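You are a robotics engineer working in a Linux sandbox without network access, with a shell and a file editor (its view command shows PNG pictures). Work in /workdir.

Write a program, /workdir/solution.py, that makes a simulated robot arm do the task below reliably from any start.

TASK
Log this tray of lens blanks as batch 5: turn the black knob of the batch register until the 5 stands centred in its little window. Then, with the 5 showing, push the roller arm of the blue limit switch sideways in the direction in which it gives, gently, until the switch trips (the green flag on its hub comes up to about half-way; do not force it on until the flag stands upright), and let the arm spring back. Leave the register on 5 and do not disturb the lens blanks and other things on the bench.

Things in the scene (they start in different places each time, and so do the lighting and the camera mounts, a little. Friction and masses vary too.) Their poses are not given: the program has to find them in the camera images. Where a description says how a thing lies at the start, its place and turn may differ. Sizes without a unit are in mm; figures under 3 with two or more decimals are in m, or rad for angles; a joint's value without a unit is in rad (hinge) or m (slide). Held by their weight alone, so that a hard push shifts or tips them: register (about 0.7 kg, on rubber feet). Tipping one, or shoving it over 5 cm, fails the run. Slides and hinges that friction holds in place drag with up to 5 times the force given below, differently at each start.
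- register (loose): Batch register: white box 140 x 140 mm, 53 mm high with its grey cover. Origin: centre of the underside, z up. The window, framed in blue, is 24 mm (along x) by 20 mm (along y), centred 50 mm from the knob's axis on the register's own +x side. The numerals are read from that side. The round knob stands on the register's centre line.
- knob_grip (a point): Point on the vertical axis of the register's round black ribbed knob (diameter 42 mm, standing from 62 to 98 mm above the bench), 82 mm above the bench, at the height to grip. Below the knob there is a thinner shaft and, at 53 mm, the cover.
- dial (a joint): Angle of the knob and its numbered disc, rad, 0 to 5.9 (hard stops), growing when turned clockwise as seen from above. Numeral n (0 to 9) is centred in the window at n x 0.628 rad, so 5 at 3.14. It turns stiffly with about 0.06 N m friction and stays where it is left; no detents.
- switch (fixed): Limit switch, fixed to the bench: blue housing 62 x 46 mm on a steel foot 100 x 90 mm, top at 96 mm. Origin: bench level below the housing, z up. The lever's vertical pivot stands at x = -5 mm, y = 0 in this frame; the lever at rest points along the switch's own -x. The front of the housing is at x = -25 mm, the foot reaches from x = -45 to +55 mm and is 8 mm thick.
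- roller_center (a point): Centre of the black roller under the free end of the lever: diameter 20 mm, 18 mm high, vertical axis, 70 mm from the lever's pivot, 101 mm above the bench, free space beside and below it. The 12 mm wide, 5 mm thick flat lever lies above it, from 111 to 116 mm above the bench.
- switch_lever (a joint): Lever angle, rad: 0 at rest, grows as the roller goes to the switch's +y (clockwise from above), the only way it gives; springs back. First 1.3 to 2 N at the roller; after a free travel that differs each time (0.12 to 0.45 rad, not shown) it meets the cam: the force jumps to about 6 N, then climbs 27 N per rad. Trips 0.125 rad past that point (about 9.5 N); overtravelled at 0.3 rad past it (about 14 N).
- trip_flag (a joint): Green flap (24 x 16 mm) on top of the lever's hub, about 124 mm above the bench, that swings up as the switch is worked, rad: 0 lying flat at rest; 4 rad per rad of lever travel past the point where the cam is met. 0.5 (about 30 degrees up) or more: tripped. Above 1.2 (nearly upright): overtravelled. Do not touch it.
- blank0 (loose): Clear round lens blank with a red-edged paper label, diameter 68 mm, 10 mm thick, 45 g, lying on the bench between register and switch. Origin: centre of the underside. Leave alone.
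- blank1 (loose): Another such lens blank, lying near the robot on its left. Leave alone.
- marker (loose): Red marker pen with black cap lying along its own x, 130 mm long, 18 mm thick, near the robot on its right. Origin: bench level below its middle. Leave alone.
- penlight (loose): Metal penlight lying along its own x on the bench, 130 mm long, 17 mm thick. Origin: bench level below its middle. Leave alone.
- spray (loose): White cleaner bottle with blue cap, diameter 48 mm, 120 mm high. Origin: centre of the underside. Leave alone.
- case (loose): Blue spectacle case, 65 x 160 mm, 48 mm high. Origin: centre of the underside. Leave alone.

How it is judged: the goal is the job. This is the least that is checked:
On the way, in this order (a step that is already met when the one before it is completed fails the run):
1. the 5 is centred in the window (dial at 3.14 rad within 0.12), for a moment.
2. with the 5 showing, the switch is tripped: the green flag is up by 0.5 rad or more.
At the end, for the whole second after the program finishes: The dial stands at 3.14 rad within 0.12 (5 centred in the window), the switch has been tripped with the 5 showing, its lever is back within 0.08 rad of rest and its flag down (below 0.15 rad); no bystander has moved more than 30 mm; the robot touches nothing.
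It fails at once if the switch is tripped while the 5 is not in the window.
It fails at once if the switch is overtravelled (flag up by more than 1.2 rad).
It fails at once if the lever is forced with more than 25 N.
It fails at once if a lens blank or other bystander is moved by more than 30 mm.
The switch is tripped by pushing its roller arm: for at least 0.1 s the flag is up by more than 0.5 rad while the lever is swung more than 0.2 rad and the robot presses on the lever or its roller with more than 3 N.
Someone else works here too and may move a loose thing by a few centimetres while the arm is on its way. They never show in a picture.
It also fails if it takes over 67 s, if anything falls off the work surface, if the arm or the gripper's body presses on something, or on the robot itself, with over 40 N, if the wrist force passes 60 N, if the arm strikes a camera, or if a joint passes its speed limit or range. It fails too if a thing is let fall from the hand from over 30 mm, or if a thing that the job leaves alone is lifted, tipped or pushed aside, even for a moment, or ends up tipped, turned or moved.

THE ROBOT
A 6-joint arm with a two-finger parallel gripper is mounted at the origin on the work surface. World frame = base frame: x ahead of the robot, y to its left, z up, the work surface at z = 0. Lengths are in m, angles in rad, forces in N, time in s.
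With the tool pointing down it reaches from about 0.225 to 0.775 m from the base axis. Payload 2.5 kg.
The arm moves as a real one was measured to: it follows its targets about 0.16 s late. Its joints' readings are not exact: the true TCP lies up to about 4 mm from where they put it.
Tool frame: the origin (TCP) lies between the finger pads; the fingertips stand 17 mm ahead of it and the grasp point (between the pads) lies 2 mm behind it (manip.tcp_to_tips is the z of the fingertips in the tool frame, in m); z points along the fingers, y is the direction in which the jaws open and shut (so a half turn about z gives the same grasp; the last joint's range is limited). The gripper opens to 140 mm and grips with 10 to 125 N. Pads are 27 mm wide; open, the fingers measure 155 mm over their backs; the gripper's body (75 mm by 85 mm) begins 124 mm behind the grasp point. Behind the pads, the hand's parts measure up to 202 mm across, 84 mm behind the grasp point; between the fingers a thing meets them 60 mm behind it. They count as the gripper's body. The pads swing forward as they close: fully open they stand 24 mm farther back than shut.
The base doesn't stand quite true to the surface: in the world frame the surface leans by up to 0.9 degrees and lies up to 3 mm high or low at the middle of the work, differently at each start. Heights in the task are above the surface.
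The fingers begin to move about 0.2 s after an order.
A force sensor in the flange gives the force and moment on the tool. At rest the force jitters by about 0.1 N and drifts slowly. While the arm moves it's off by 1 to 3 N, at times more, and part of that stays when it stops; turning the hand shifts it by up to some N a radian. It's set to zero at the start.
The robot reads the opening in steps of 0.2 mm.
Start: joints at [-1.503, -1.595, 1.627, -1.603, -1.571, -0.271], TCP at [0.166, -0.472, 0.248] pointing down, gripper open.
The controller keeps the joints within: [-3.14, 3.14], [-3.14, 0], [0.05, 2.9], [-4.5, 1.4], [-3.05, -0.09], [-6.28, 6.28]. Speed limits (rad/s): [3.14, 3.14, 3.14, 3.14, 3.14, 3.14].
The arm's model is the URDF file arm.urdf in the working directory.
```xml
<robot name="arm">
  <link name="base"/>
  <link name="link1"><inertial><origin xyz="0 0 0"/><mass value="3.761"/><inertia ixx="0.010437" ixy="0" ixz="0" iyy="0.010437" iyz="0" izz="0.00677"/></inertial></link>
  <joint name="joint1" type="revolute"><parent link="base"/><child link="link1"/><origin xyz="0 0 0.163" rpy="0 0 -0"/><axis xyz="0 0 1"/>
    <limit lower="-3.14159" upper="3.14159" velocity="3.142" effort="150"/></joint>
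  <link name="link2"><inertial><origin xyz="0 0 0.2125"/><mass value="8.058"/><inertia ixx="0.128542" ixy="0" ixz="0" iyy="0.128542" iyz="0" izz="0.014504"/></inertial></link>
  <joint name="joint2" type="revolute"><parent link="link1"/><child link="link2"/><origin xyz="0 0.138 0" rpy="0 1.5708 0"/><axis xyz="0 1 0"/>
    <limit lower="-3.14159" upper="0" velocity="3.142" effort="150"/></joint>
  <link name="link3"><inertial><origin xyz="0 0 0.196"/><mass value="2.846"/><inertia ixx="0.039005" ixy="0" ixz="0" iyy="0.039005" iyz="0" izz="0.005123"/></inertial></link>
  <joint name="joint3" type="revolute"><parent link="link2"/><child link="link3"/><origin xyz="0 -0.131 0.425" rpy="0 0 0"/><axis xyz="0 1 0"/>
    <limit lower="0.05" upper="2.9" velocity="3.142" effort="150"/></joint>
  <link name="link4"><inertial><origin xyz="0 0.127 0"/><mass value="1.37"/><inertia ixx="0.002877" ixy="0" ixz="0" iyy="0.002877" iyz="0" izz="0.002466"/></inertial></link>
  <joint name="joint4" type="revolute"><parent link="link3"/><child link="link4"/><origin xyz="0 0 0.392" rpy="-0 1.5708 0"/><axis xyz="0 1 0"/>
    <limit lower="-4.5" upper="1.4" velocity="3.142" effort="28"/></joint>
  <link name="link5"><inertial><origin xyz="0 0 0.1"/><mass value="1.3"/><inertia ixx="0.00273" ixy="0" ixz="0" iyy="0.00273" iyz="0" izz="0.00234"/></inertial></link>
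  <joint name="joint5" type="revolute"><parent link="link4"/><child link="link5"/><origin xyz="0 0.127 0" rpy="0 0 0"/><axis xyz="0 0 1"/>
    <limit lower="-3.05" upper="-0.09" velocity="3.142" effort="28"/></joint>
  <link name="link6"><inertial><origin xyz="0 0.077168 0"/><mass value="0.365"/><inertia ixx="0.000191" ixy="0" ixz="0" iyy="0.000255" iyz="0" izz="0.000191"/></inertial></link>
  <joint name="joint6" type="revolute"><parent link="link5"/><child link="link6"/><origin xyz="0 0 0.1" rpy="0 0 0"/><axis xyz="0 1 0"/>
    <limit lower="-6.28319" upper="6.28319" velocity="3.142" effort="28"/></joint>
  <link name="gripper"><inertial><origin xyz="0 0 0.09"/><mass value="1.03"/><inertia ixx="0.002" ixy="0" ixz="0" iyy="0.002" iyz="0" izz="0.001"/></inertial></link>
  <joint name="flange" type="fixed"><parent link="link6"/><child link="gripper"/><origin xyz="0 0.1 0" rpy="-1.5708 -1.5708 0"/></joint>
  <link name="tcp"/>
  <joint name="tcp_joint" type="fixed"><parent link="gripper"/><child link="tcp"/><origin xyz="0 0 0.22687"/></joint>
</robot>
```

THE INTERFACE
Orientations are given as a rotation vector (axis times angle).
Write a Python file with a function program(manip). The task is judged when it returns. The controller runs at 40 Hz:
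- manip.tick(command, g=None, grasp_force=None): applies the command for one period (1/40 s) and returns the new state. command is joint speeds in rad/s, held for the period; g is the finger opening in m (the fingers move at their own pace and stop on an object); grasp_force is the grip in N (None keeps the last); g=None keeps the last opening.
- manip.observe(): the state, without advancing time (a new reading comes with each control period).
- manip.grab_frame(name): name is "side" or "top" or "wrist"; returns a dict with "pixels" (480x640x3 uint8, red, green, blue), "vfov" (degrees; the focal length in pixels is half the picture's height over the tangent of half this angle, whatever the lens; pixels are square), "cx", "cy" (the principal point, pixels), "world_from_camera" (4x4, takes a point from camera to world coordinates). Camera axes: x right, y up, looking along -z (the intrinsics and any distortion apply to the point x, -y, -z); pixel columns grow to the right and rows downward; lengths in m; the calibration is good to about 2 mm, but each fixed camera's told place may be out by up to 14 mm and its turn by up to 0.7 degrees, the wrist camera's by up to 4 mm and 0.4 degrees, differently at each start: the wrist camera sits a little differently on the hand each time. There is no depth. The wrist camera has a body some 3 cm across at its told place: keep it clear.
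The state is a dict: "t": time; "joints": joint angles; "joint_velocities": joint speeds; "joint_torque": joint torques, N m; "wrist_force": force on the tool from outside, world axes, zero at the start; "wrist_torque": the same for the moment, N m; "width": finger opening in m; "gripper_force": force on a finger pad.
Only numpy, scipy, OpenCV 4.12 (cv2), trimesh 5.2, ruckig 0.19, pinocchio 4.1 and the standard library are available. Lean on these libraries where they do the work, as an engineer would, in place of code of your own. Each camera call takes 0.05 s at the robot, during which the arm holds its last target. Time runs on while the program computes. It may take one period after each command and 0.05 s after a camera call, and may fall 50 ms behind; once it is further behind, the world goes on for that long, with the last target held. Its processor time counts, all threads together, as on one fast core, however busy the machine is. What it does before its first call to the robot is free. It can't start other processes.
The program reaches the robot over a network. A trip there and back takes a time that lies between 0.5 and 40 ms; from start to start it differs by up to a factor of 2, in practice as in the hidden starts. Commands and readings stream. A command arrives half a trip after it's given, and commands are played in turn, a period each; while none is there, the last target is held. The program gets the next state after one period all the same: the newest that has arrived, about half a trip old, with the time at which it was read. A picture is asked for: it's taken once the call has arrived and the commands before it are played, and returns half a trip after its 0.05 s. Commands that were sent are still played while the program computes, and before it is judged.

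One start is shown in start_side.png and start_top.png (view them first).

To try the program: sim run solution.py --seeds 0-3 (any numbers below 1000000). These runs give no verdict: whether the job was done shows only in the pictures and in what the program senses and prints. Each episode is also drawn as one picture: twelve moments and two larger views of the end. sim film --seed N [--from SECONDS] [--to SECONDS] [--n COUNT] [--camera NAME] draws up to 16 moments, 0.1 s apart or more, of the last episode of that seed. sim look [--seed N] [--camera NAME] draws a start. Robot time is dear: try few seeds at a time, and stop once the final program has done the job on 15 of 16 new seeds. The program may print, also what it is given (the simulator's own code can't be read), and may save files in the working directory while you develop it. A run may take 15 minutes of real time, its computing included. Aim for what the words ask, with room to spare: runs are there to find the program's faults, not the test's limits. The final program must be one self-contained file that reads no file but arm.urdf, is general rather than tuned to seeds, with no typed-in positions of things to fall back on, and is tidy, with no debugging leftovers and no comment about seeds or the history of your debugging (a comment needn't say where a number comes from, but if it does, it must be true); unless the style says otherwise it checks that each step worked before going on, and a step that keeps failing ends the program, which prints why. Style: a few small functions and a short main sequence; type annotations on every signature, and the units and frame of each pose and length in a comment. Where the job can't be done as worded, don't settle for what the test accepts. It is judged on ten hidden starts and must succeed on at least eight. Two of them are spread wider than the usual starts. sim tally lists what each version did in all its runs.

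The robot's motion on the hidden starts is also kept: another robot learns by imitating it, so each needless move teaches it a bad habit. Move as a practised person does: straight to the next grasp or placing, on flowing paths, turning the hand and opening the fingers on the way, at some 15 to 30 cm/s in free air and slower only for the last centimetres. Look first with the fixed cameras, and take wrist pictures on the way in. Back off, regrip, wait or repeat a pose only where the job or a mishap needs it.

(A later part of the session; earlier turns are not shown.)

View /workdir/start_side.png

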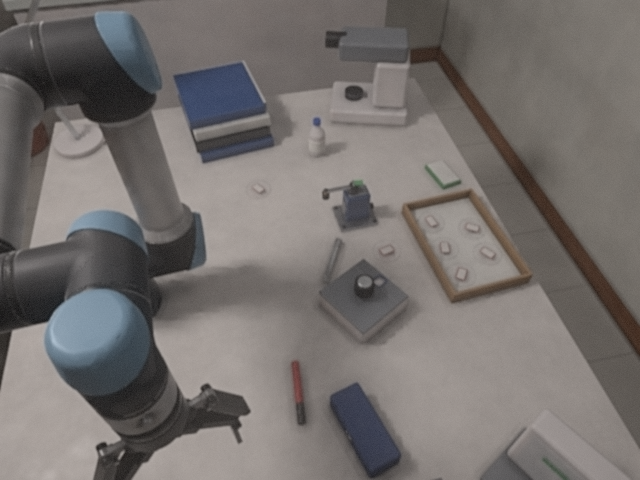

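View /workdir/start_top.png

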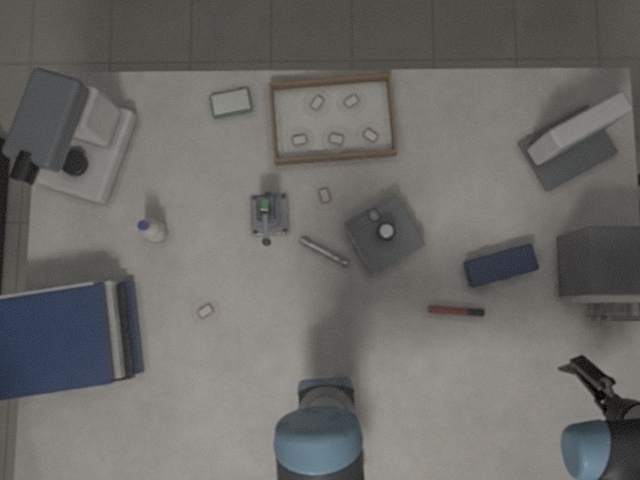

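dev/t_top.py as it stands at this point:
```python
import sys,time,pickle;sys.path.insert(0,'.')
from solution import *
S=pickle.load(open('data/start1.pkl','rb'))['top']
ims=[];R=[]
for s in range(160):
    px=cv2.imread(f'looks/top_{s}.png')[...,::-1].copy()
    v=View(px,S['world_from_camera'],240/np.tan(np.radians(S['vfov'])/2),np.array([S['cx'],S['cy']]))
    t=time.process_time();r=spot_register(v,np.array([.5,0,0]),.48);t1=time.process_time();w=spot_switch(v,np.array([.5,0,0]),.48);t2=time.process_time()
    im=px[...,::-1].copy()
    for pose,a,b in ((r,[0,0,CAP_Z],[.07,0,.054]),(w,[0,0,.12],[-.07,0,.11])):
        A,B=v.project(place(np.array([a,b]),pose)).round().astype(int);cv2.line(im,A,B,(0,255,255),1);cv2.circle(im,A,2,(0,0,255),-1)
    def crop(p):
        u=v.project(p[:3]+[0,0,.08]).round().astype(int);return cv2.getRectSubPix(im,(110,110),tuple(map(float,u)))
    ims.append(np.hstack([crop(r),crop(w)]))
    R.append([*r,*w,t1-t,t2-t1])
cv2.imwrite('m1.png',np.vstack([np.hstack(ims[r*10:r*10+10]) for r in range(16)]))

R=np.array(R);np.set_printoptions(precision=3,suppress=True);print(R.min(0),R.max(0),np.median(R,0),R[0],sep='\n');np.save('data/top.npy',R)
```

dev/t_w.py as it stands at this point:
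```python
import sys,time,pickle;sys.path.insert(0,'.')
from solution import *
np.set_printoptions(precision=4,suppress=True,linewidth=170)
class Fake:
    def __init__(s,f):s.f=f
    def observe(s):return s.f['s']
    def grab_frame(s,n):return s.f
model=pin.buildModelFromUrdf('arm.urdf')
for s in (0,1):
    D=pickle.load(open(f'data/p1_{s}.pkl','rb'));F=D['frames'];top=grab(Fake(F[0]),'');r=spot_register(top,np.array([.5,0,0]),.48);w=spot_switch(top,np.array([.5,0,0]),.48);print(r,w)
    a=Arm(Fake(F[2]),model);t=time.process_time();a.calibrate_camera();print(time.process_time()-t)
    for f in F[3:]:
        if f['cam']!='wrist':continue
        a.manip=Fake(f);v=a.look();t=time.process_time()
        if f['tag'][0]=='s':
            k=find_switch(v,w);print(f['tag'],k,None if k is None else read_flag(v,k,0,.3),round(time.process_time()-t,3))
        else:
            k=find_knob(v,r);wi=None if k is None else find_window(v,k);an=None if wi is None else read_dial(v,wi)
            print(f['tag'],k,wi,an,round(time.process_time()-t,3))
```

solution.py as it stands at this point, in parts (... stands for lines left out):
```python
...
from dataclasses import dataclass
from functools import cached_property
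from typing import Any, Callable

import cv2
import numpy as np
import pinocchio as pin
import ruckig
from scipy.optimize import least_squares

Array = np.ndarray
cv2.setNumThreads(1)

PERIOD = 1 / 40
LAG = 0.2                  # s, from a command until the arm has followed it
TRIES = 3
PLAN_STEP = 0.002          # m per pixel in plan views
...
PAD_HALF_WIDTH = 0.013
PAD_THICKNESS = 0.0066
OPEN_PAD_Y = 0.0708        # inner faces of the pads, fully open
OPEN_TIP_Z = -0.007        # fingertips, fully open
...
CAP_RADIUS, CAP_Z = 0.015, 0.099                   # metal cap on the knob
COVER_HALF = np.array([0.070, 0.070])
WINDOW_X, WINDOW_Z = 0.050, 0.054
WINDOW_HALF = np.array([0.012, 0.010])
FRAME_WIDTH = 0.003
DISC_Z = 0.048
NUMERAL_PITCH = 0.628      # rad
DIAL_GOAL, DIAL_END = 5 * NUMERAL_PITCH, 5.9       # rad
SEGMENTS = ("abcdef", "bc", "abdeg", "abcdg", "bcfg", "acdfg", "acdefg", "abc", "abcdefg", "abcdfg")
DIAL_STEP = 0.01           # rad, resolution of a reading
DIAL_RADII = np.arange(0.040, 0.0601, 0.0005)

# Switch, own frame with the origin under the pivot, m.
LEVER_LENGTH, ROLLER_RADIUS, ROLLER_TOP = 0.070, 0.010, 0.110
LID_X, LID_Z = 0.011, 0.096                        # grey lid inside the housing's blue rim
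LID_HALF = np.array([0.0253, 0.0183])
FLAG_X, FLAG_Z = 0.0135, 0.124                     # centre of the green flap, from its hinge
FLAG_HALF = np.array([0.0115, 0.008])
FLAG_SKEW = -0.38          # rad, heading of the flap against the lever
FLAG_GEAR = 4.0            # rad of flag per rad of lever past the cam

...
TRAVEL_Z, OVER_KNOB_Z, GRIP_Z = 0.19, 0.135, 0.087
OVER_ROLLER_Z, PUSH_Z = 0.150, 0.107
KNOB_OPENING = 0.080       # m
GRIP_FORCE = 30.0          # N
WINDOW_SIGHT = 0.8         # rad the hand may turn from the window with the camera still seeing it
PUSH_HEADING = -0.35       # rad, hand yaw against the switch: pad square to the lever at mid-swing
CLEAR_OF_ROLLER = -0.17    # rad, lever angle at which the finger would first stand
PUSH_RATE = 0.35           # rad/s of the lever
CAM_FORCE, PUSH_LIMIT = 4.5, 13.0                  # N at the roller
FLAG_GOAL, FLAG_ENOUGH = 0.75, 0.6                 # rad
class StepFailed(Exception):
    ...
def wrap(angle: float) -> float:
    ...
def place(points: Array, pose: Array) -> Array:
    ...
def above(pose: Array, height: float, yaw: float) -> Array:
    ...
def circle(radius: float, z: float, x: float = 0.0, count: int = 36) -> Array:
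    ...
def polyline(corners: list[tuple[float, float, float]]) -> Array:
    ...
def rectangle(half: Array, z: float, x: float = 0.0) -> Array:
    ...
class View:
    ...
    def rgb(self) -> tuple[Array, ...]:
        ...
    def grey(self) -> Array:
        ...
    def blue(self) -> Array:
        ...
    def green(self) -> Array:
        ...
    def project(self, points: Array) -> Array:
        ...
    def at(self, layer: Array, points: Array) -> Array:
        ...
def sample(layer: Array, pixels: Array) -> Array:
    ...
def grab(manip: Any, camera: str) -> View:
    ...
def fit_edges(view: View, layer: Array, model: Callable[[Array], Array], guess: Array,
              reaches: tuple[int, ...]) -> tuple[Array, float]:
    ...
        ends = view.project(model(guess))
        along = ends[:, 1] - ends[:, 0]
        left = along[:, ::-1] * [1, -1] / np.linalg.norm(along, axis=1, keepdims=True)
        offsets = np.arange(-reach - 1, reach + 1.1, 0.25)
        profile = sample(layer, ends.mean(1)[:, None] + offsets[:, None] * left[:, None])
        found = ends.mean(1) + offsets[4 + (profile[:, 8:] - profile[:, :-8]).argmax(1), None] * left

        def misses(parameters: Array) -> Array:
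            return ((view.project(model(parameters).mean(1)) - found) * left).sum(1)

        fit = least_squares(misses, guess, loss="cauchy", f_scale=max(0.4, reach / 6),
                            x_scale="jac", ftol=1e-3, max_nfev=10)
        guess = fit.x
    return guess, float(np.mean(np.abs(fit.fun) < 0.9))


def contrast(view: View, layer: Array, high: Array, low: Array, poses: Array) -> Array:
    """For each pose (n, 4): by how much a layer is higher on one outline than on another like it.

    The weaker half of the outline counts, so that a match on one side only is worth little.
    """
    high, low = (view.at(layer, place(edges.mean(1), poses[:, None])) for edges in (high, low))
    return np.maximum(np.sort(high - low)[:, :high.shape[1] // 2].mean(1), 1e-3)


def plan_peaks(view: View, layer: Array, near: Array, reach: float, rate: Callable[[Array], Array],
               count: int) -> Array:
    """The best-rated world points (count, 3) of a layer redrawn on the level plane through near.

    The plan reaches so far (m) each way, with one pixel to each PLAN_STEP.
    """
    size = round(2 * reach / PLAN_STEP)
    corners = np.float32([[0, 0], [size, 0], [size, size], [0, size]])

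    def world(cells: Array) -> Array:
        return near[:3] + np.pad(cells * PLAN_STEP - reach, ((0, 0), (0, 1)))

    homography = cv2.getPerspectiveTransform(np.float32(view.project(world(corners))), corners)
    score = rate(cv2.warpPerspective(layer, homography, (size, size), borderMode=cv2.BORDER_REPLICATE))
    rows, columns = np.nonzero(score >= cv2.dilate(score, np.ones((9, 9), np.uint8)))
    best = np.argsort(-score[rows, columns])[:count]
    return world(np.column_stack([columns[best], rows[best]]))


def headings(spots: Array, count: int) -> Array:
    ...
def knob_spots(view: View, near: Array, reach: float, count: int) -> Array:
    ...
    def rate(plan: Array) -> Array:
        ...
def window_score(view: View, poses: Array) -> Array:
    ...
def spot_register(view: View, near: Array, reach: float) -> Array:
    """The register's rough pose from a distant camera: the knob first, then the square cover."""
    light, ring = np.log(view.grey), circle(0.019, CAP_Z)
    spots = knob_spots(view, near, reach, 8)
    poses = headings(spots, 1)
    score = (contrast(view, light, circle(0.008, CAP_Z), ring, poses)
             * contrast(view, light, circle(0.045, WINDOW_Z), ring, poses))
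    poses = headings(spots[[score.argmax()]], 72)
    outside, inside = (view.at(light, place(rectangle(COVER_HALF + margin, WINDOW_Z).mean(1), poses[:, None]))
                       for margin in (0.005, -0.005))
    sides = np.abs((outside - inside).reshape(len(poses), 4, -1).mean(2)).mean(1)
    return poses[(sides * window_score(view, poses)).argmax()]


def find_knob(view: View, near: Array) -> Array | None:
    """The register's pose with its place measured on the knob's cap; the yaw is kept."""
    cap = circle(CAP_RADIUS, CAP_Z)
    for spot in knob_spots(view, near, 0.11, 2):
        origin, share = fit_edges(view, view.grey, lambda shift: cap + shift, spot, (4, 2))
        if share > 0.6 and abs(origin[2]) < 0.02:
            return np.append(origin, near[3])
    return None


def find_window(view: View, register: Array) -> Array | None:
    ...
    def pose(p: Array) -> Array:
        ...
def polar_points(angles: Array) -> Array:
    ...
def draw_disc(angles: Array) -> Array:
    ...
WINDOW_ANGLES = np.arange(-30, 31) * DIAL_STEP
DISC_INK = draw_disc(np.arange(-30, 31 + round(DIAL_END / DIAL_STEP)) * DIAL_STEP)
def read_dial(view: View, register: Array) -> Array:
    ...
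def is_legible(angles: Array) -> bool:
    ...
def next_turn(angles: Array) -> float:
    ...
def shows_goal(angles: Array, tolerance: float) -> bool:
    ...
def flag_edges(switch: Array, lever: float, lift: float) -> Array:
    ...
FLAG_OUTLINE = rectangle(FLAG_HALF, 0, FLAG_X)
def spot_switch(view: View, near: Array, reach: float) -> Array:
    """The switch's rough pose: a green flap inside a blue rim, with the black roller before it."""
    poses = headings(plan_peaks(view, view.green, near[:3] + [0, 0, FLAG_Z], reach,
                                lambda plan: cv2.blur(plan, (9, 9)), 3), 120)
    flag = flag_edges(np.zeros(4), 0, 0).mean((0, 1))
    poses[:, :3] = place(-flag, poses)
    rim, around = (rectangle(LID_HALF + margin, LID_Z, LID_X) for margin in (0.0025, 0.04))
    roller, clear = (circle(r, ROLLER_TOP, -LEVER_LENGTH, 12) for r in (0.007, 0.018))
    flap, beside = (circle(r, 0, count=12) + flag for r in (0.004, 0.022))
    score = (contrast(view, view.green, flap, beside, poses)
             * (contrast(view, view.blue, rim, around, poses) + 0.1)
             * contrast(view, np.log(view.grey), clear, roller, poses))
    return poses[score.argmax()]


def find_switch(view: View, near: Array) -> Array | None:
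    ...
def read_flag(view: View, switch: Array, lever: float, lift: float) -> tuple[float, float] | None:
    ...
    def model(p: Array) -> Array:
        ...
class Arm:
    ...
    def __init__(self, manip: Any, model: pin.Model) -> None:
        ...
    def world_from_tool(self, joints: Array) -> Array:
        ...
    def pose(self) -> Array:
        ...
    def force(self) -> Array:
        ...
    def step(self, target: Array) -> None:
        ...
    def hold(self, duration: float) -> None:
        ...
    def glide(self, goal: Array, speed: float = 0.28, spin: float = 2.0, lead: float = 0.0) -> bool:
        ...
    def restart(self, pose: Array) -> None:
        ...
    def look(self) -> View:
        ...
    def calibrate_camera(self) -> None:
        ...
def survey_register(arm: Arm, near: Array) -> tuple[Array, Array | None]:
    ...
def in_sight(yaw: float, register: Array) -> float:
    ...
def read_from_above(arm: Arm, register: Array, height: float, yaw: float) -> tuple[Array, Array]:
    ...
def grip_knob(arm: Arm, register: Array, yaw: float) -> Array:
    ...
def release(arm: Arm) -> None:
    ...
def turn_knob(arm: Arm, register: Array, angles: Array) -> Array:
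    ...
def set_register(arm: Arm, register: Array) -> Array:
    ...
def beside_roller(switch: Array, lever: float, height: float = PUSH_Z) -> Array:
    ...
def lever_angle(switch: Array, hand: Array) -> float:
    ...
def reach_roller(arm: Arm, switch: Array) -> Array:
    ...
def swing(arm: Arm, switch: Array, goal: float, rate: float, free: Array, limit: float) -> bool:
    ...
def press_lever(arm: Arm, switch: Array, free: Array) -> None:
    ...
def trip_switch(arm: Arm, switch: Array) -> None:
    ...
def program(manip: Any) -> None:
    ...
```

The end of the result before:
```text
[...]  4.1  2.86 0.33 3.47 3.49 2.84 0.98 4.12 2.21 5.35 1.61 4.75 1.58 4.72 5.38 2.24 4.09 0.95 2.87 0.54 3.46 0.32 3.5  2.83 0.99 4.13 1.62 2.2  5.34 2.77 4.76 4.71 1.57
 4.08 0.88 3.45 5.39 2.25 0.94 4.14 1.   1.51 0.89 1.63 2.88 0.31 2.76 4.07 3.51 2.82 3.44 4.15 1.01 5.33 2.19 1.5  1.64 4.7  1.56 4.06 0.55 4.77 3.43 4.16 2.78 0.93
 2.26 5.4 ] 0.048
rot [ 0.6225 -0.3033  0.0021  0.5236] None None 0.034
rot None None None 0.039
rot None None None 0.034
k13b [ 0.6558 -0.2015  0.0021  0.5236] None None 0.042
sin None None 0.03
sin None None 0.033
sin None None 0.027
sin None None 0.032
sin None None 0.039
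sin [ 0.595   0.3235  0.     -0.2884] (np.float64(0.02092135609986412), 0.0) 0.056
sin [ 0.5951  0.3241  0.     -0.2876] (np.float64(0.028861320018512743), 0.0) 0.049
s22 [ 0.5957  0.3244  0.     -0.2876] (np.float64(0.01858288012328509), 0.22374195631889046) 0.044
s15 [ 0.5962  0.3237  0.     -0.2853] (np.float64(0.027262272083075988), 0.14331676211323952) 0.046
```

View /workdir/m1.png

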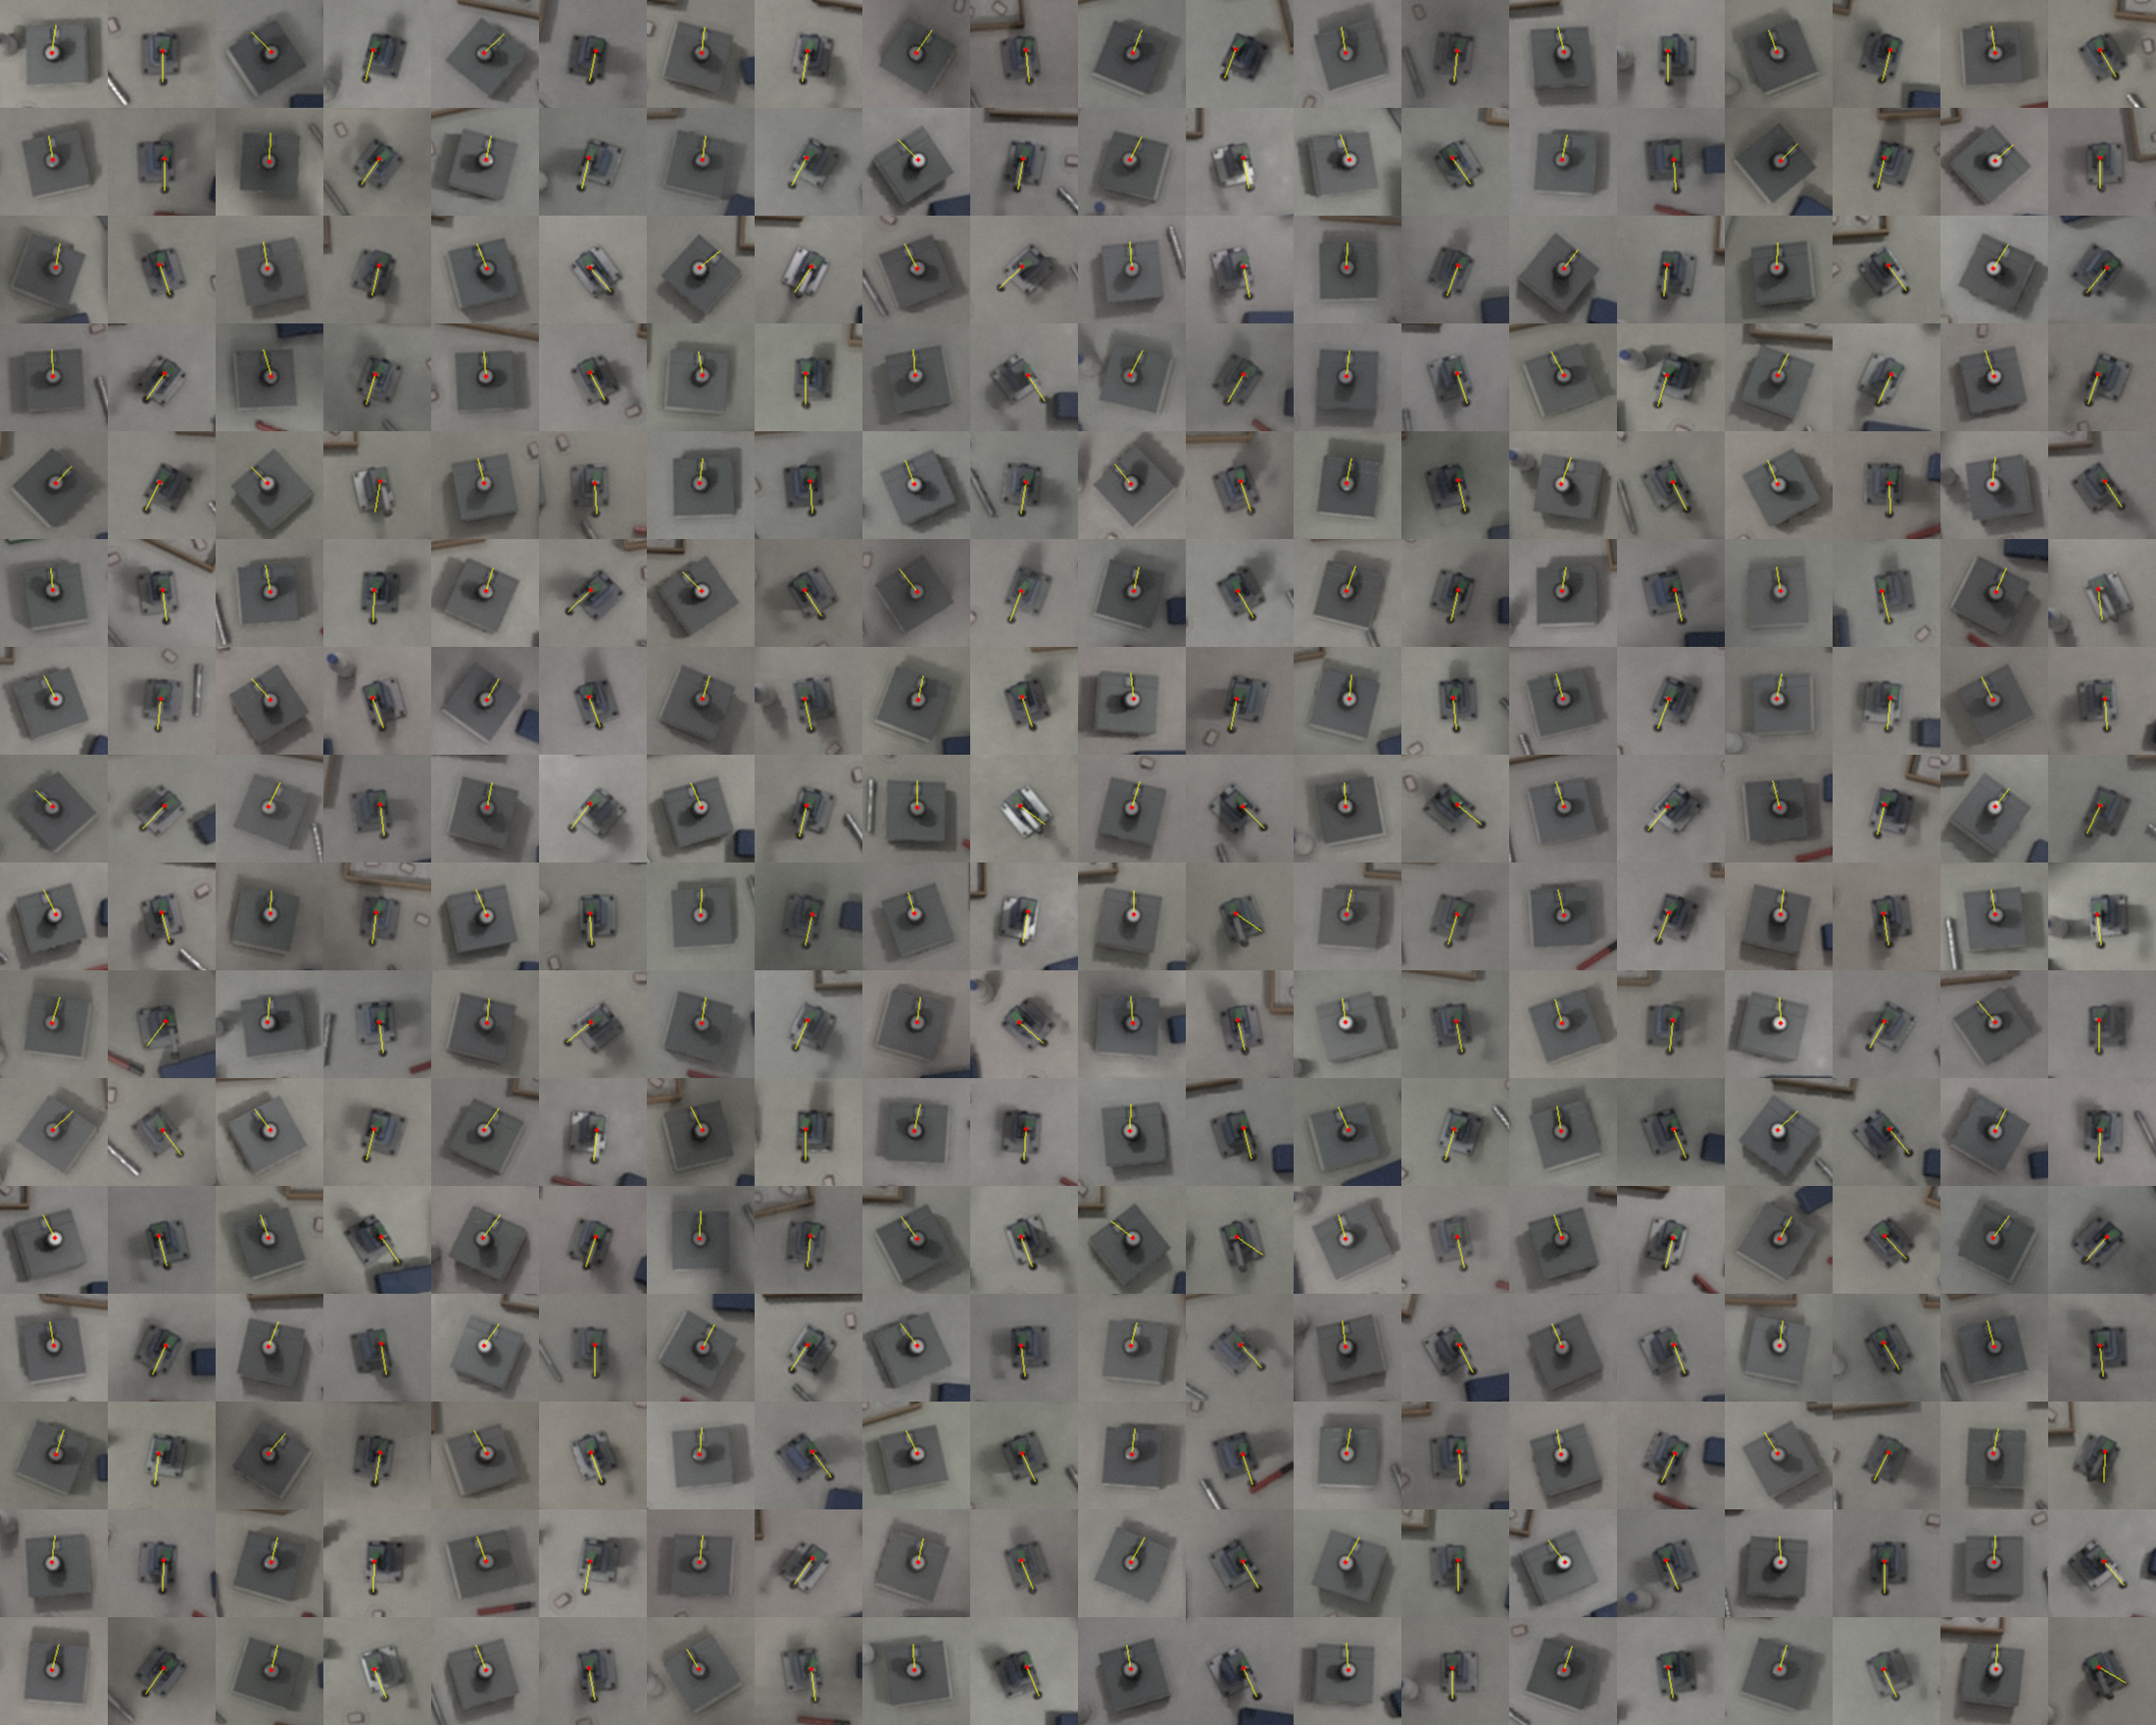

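```bash
cd /workdir; python - <<'E'
s=open('solution.py').read()
a=s.index('        def misses(');b=s.index('def contrast')
s=s[:a]+'''        def misses(parameters: Array) -> Array:
            return ((view.project(model(parameters).mean(1)) - found) * left).sum(1)

        start, slopes = misses(guess), approx_fprime(guess, misses, 1e-6)
        miss = start
        for scale in np.geomspace(reach, max(0.4, reach / 8), 8):
            weight = 1 / np.hypot(scale, miss)
            change = np.linalg.lstsq(slopes * weight[:, None], -start * weight)[0]
            miss = start + slopes @ change
        guess = guess + change
    return guess, float(np.mean(np.abs(miss) < 0.9))


'''+s[b:]
s=s.replace("import least_squares","import approx_fprime")
s=s.replace('''def plan_peaks''','''def plate_score(view: View, half: Array, z: float, x: float, poses: Array) -> Array:
    """For each pose (n, 4): how well the sides of a plate about (x, 0, z) show, lighter or darker."""
    outside, inside = (view.at(view.grey, place(rectangle(half + margin, z, x).mean(1), poses[:, None]))
                       for margin in (0.005, -0.005))
    return np.abs(np.log(outside / inside).reshape(len(poses), 4, -1).mean(2)).mean(1)


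def plan_peaks''')
a=s.index('    outside, inside = (view.at(light');b=s.index('def find_knob')
s=s[:a]+'''    return poses[(plate_score(view, COVER_HALF, WINDOW_Z, 0, poses) * window_score(view, poses)).argmax()]


'''+s[b:]
s=s.replace("for r in (0.007, 0.018))","for r in (0.006, 0.02))")
s=s.replace("* contrast(view, np.log(view.grey), clear, roller, poses))","* (contrast(view, np.log(view.grey), clear, roller, poses) + 0.05)\n             * (plate_score(view, FOOT_HALF, FOOT_Z, FOOT_X, poses) + 0.05))")
s=s.replace("LID_X, LID_Z =","FOOT_X, FOOT_Z, FOOT_HALF = 0.010, 0.008, np.array([0.050, 0.045])\nLID_X, LID_Z =")
open('solution.py','w').write(s)
E
python dev/t_top.py; python dev/t_w.py | cut -c1-170 | grep -v '^ '
cat > dev/t_pad.py <<'E'
exec(open('dev/t_w.py').read().split('for s in (0,1)')[0])
D=pickle.load(open('data/p1_0.pkl','rb'));R=[]
for s in range(48):
    f=dict(D['frames'][2],pixels=cv2.imread(f'looks/wrist_{s}.png')[...,::-1].copy());a=Arm(Fake(f),model);a.calibrate_camera();R.append(a.mount[:3,3]*1e3)
R=np.array(R);print(R.mean(0),R.std(0),np.abs(R).max(0))
E
python dev/t_pad.py
```

View /workdir/m1.png

```text
[ 0.41  -0.378  0.    -0.873  0.443 -0.37   0.    -0.838  0.09   0.009]
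[0.694 0.34  0.    0.785 0.682 0.352 0.    0.942 0.188 0.029]
[ 0.55  -0.055  0.     0.     0.55   0.033  0.     0.     0.126  0.014]
[ 0.478  0.262  0.     0.     0.529 -0.071  0.     0.     0.117  0.014]
[0.478 0.262 0.    0.   ] [ 0.5295 -0.071   0.      0.    ]
0.01994021899999998
in None None None 0.021
in None None None 0.024
in None None None 0.023
in None None None 0.023
in None None None 0.023
in None None None 0.023
in [0.4701 0.258  0.0071 0.    ] [0.4706 0.258  0.0071 0.0323] [1.76 1.77 1.75 1.74 1.78 3.03] 0.05
in [0.4677 0.2587 0.0043 0.    ] [0.4683 0.2587 0.0043 0.0321] [1.76 1.77 1.75 1.78 1.74 3.03 3.04 3.02] 0.057
k22 [0.4671 0.2585 0.0052 0.    ] [0.4676 0.2585 0.0052 0.0329] [1.77 1.76 1.75 1.78 3.03 3.04 1.74 1.79 3.02] 0.052
k17 [0.4669 0.2582 0.0043 0.    ] [0.4675 0.2582 0.0043 0.0311] [1.76 1.77 1.75 1.78 1.74 3.03 3.04 3.02 1.79 1.73 1.14] 0.052
k13 [0.4673 0.2578 0.0056 0.    ] [0.4679 0.2579 0.0056 0.03  ] [1.76 1.77 1.75 1.78 3.03 1.74 3.04 3.02] 0.059
rot [0.4675 0.2579 0.006  0.    ] [0.468  0.2579 0.006  0.031 ] [1.77 1.76 1.75 1.78 3.03 3.04 1.74 3.02 1.79] 0.065
rot [0.468  0.2578 0.0069 0.    ] [0.468  0.2578 0.0069 0.0308] [1.77 1.78 1.76 1.79 1.75] 0.063
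rot [0.4677 0.2575 0.006  0.    ] [0.4678 0.2575 0.006  0.0337] [1.78 1.79 1.77] 0.079
rot [0.4677 0.2571 0.0053 0.    ] [0.4681 0.2571 0.0053 0.0309] [1.79 1.78 1.8 ] 0.057
rot [0.4681 0.2572 0.0052 0.    ] [0.4682 0.2572 0.0052 0.031 ] [0.36 0.45 0.5  0.49 0.48 0.46 0.47 0.4  0.44 0.37 0.39 0.38 0.42 0.41 0.43 0.35 0.51 0.34 0.52 1.59 4.73 
rot [0.4682 0.2576 0.0058 0.    ] None None 0.034
rot [0.4678 0.258  0.0072 0.    ] [0.4684 0.258  0.0072 0.0209] [1.77 1.78 1.76 3.04 1.79 1.75 3.03 3.05] 0.047
k13b [0.4678 0.2579 0.007  0.    ] [0.4682 0.2579 0.007  0.025 ] [1.77 1.78 1.76 3.04 3.05 1.75 1.79 3.03 3.06 1.8  1.16 1.15 1.17 1.74 3.02] 0.041
sin None None 0.026
sin None None 0.019
sin [ 0.5187 -0.0744  0.      0.0038] (np.float64(0.021087481083727627), 0.0) 0.02
sin [ 0.5204 -0.074   0.     -0.009 ] (np.float64(-0.004908568199235221), 0.0) 0.02
s22 [ 0.5214 -0.0737  0.     -0.0108] (np.float64(-0.019776364983815155), 0.0) 0.023
s15 [ 0.5212 -0.0756  0.      0.0983] (np.float64(0.10063206942345967), 0.0) 0.025
[ 0.612  -0.274   0.      0.5236] [ 0.5832  0.3401  0.     -0.2618]
0.010455764000000034
in None None None 0.015
in None None None 0.016
in None None None 0.014
in [ 0.6242 -0.3008  0.      0.5236] None None 0.016
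in [ 0.6229 -0.2997 -0.0014  0.5236] [ 0.6229 -0.2997 -0.0014  0.5191] [4.04 3.42 3.41 4.05 3.43 4.06 4.03 3.4  3.44 4.07 0.41 0.4  0.39 0.36 0.37 0.38 0.35 0.43 0.42 0.4
k22 [ 0.6224 -0.2993  0.0004  0.5236] [ 0.6224 -0.2993  0.0004  0.5154] [1.5  1.51 3.41 4.04 4.03 3.42 3.4  0.25 4.05 4.65 2.14 5.28 1.49] 0.032
k17 [ 0.6226 -0.2995  0.0006  0.5236] [ 0.6226 -0.2995  0.0006  0.5169] [1.5  1.51 0.25 4.65 2.14 5.28 5.9  3.41 4.04 4.03 0.26 3.4 ] 0.03
k13 [ 0.6224 -0.2997 -0.0001  0.5236] [ 0.6224 -0.2997 -0.0001  0.5109] [1.5  1.49] 0.036
rot [ 0.6228 -0.2996  0.0013  0.5236] [ 0.6227 -0.2997  0.0013  0.5148] [1.5  1.51 1.49] 0.04
rot [ 0.6227 -0.2998  0.0006  0.5236] [ 0.6227 -0.2998  0.0006  0.5153] [1.5  1.51 0.25] 0.035
rot [ 0.6228 -0.3002 -0.      0.5236] [ 0.6229 -0.3002 -0.      0.5213] [1.51 1.5  5.28 2.14 4.65 0.25 0.26 1.52] 0.037
rot [ 0.6229 -0.2995  0.0017  0.5236] [ 0.6227 -0.2996  0.0017  0.5221] [0.37 0.36 0.42 0.43 0.46 0.47 0.48 0.49 0.5  0.51 0.44 0.45 0.38 0.39 0.4  0.41 0.52 0.35 0.34 3.
rot [ 0.6228 -0.2995  0.0017  0.5236] None None 0.017
rot None None None 0.014
rot None None None 0.019
k13b None None None 0.018
sin None None 0.019
sin None None 0.02
sin [ 0.6116  0.3498  0.     -3.1404] None 0.026
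sin None None 0.02
sin None None 0.02
sin [ 0.5982  0.3204  0.     -0.2896] (np.float64(-0.006632753638549524), 0.0) 0.027
sin [ 0.5966  0.32    0.     -0.2894] (np.float64(0.008375731228186786), 0.0) 0.027
s22 [ 0.5962  0.3202  0.     -0.2898] (np.float64(0.011611980856105573), 0.2275620928349159) 0.028
s15 [ 0.5969  0.3195  0.     -0.2907] (np.float64(0.03381180454290633), 0.18884839043699428) 0.027
[1.1021 0.3897 0.0422] [1.6215 1.8653 1.828 ] [4.8628 3.7379 3.5719]
```

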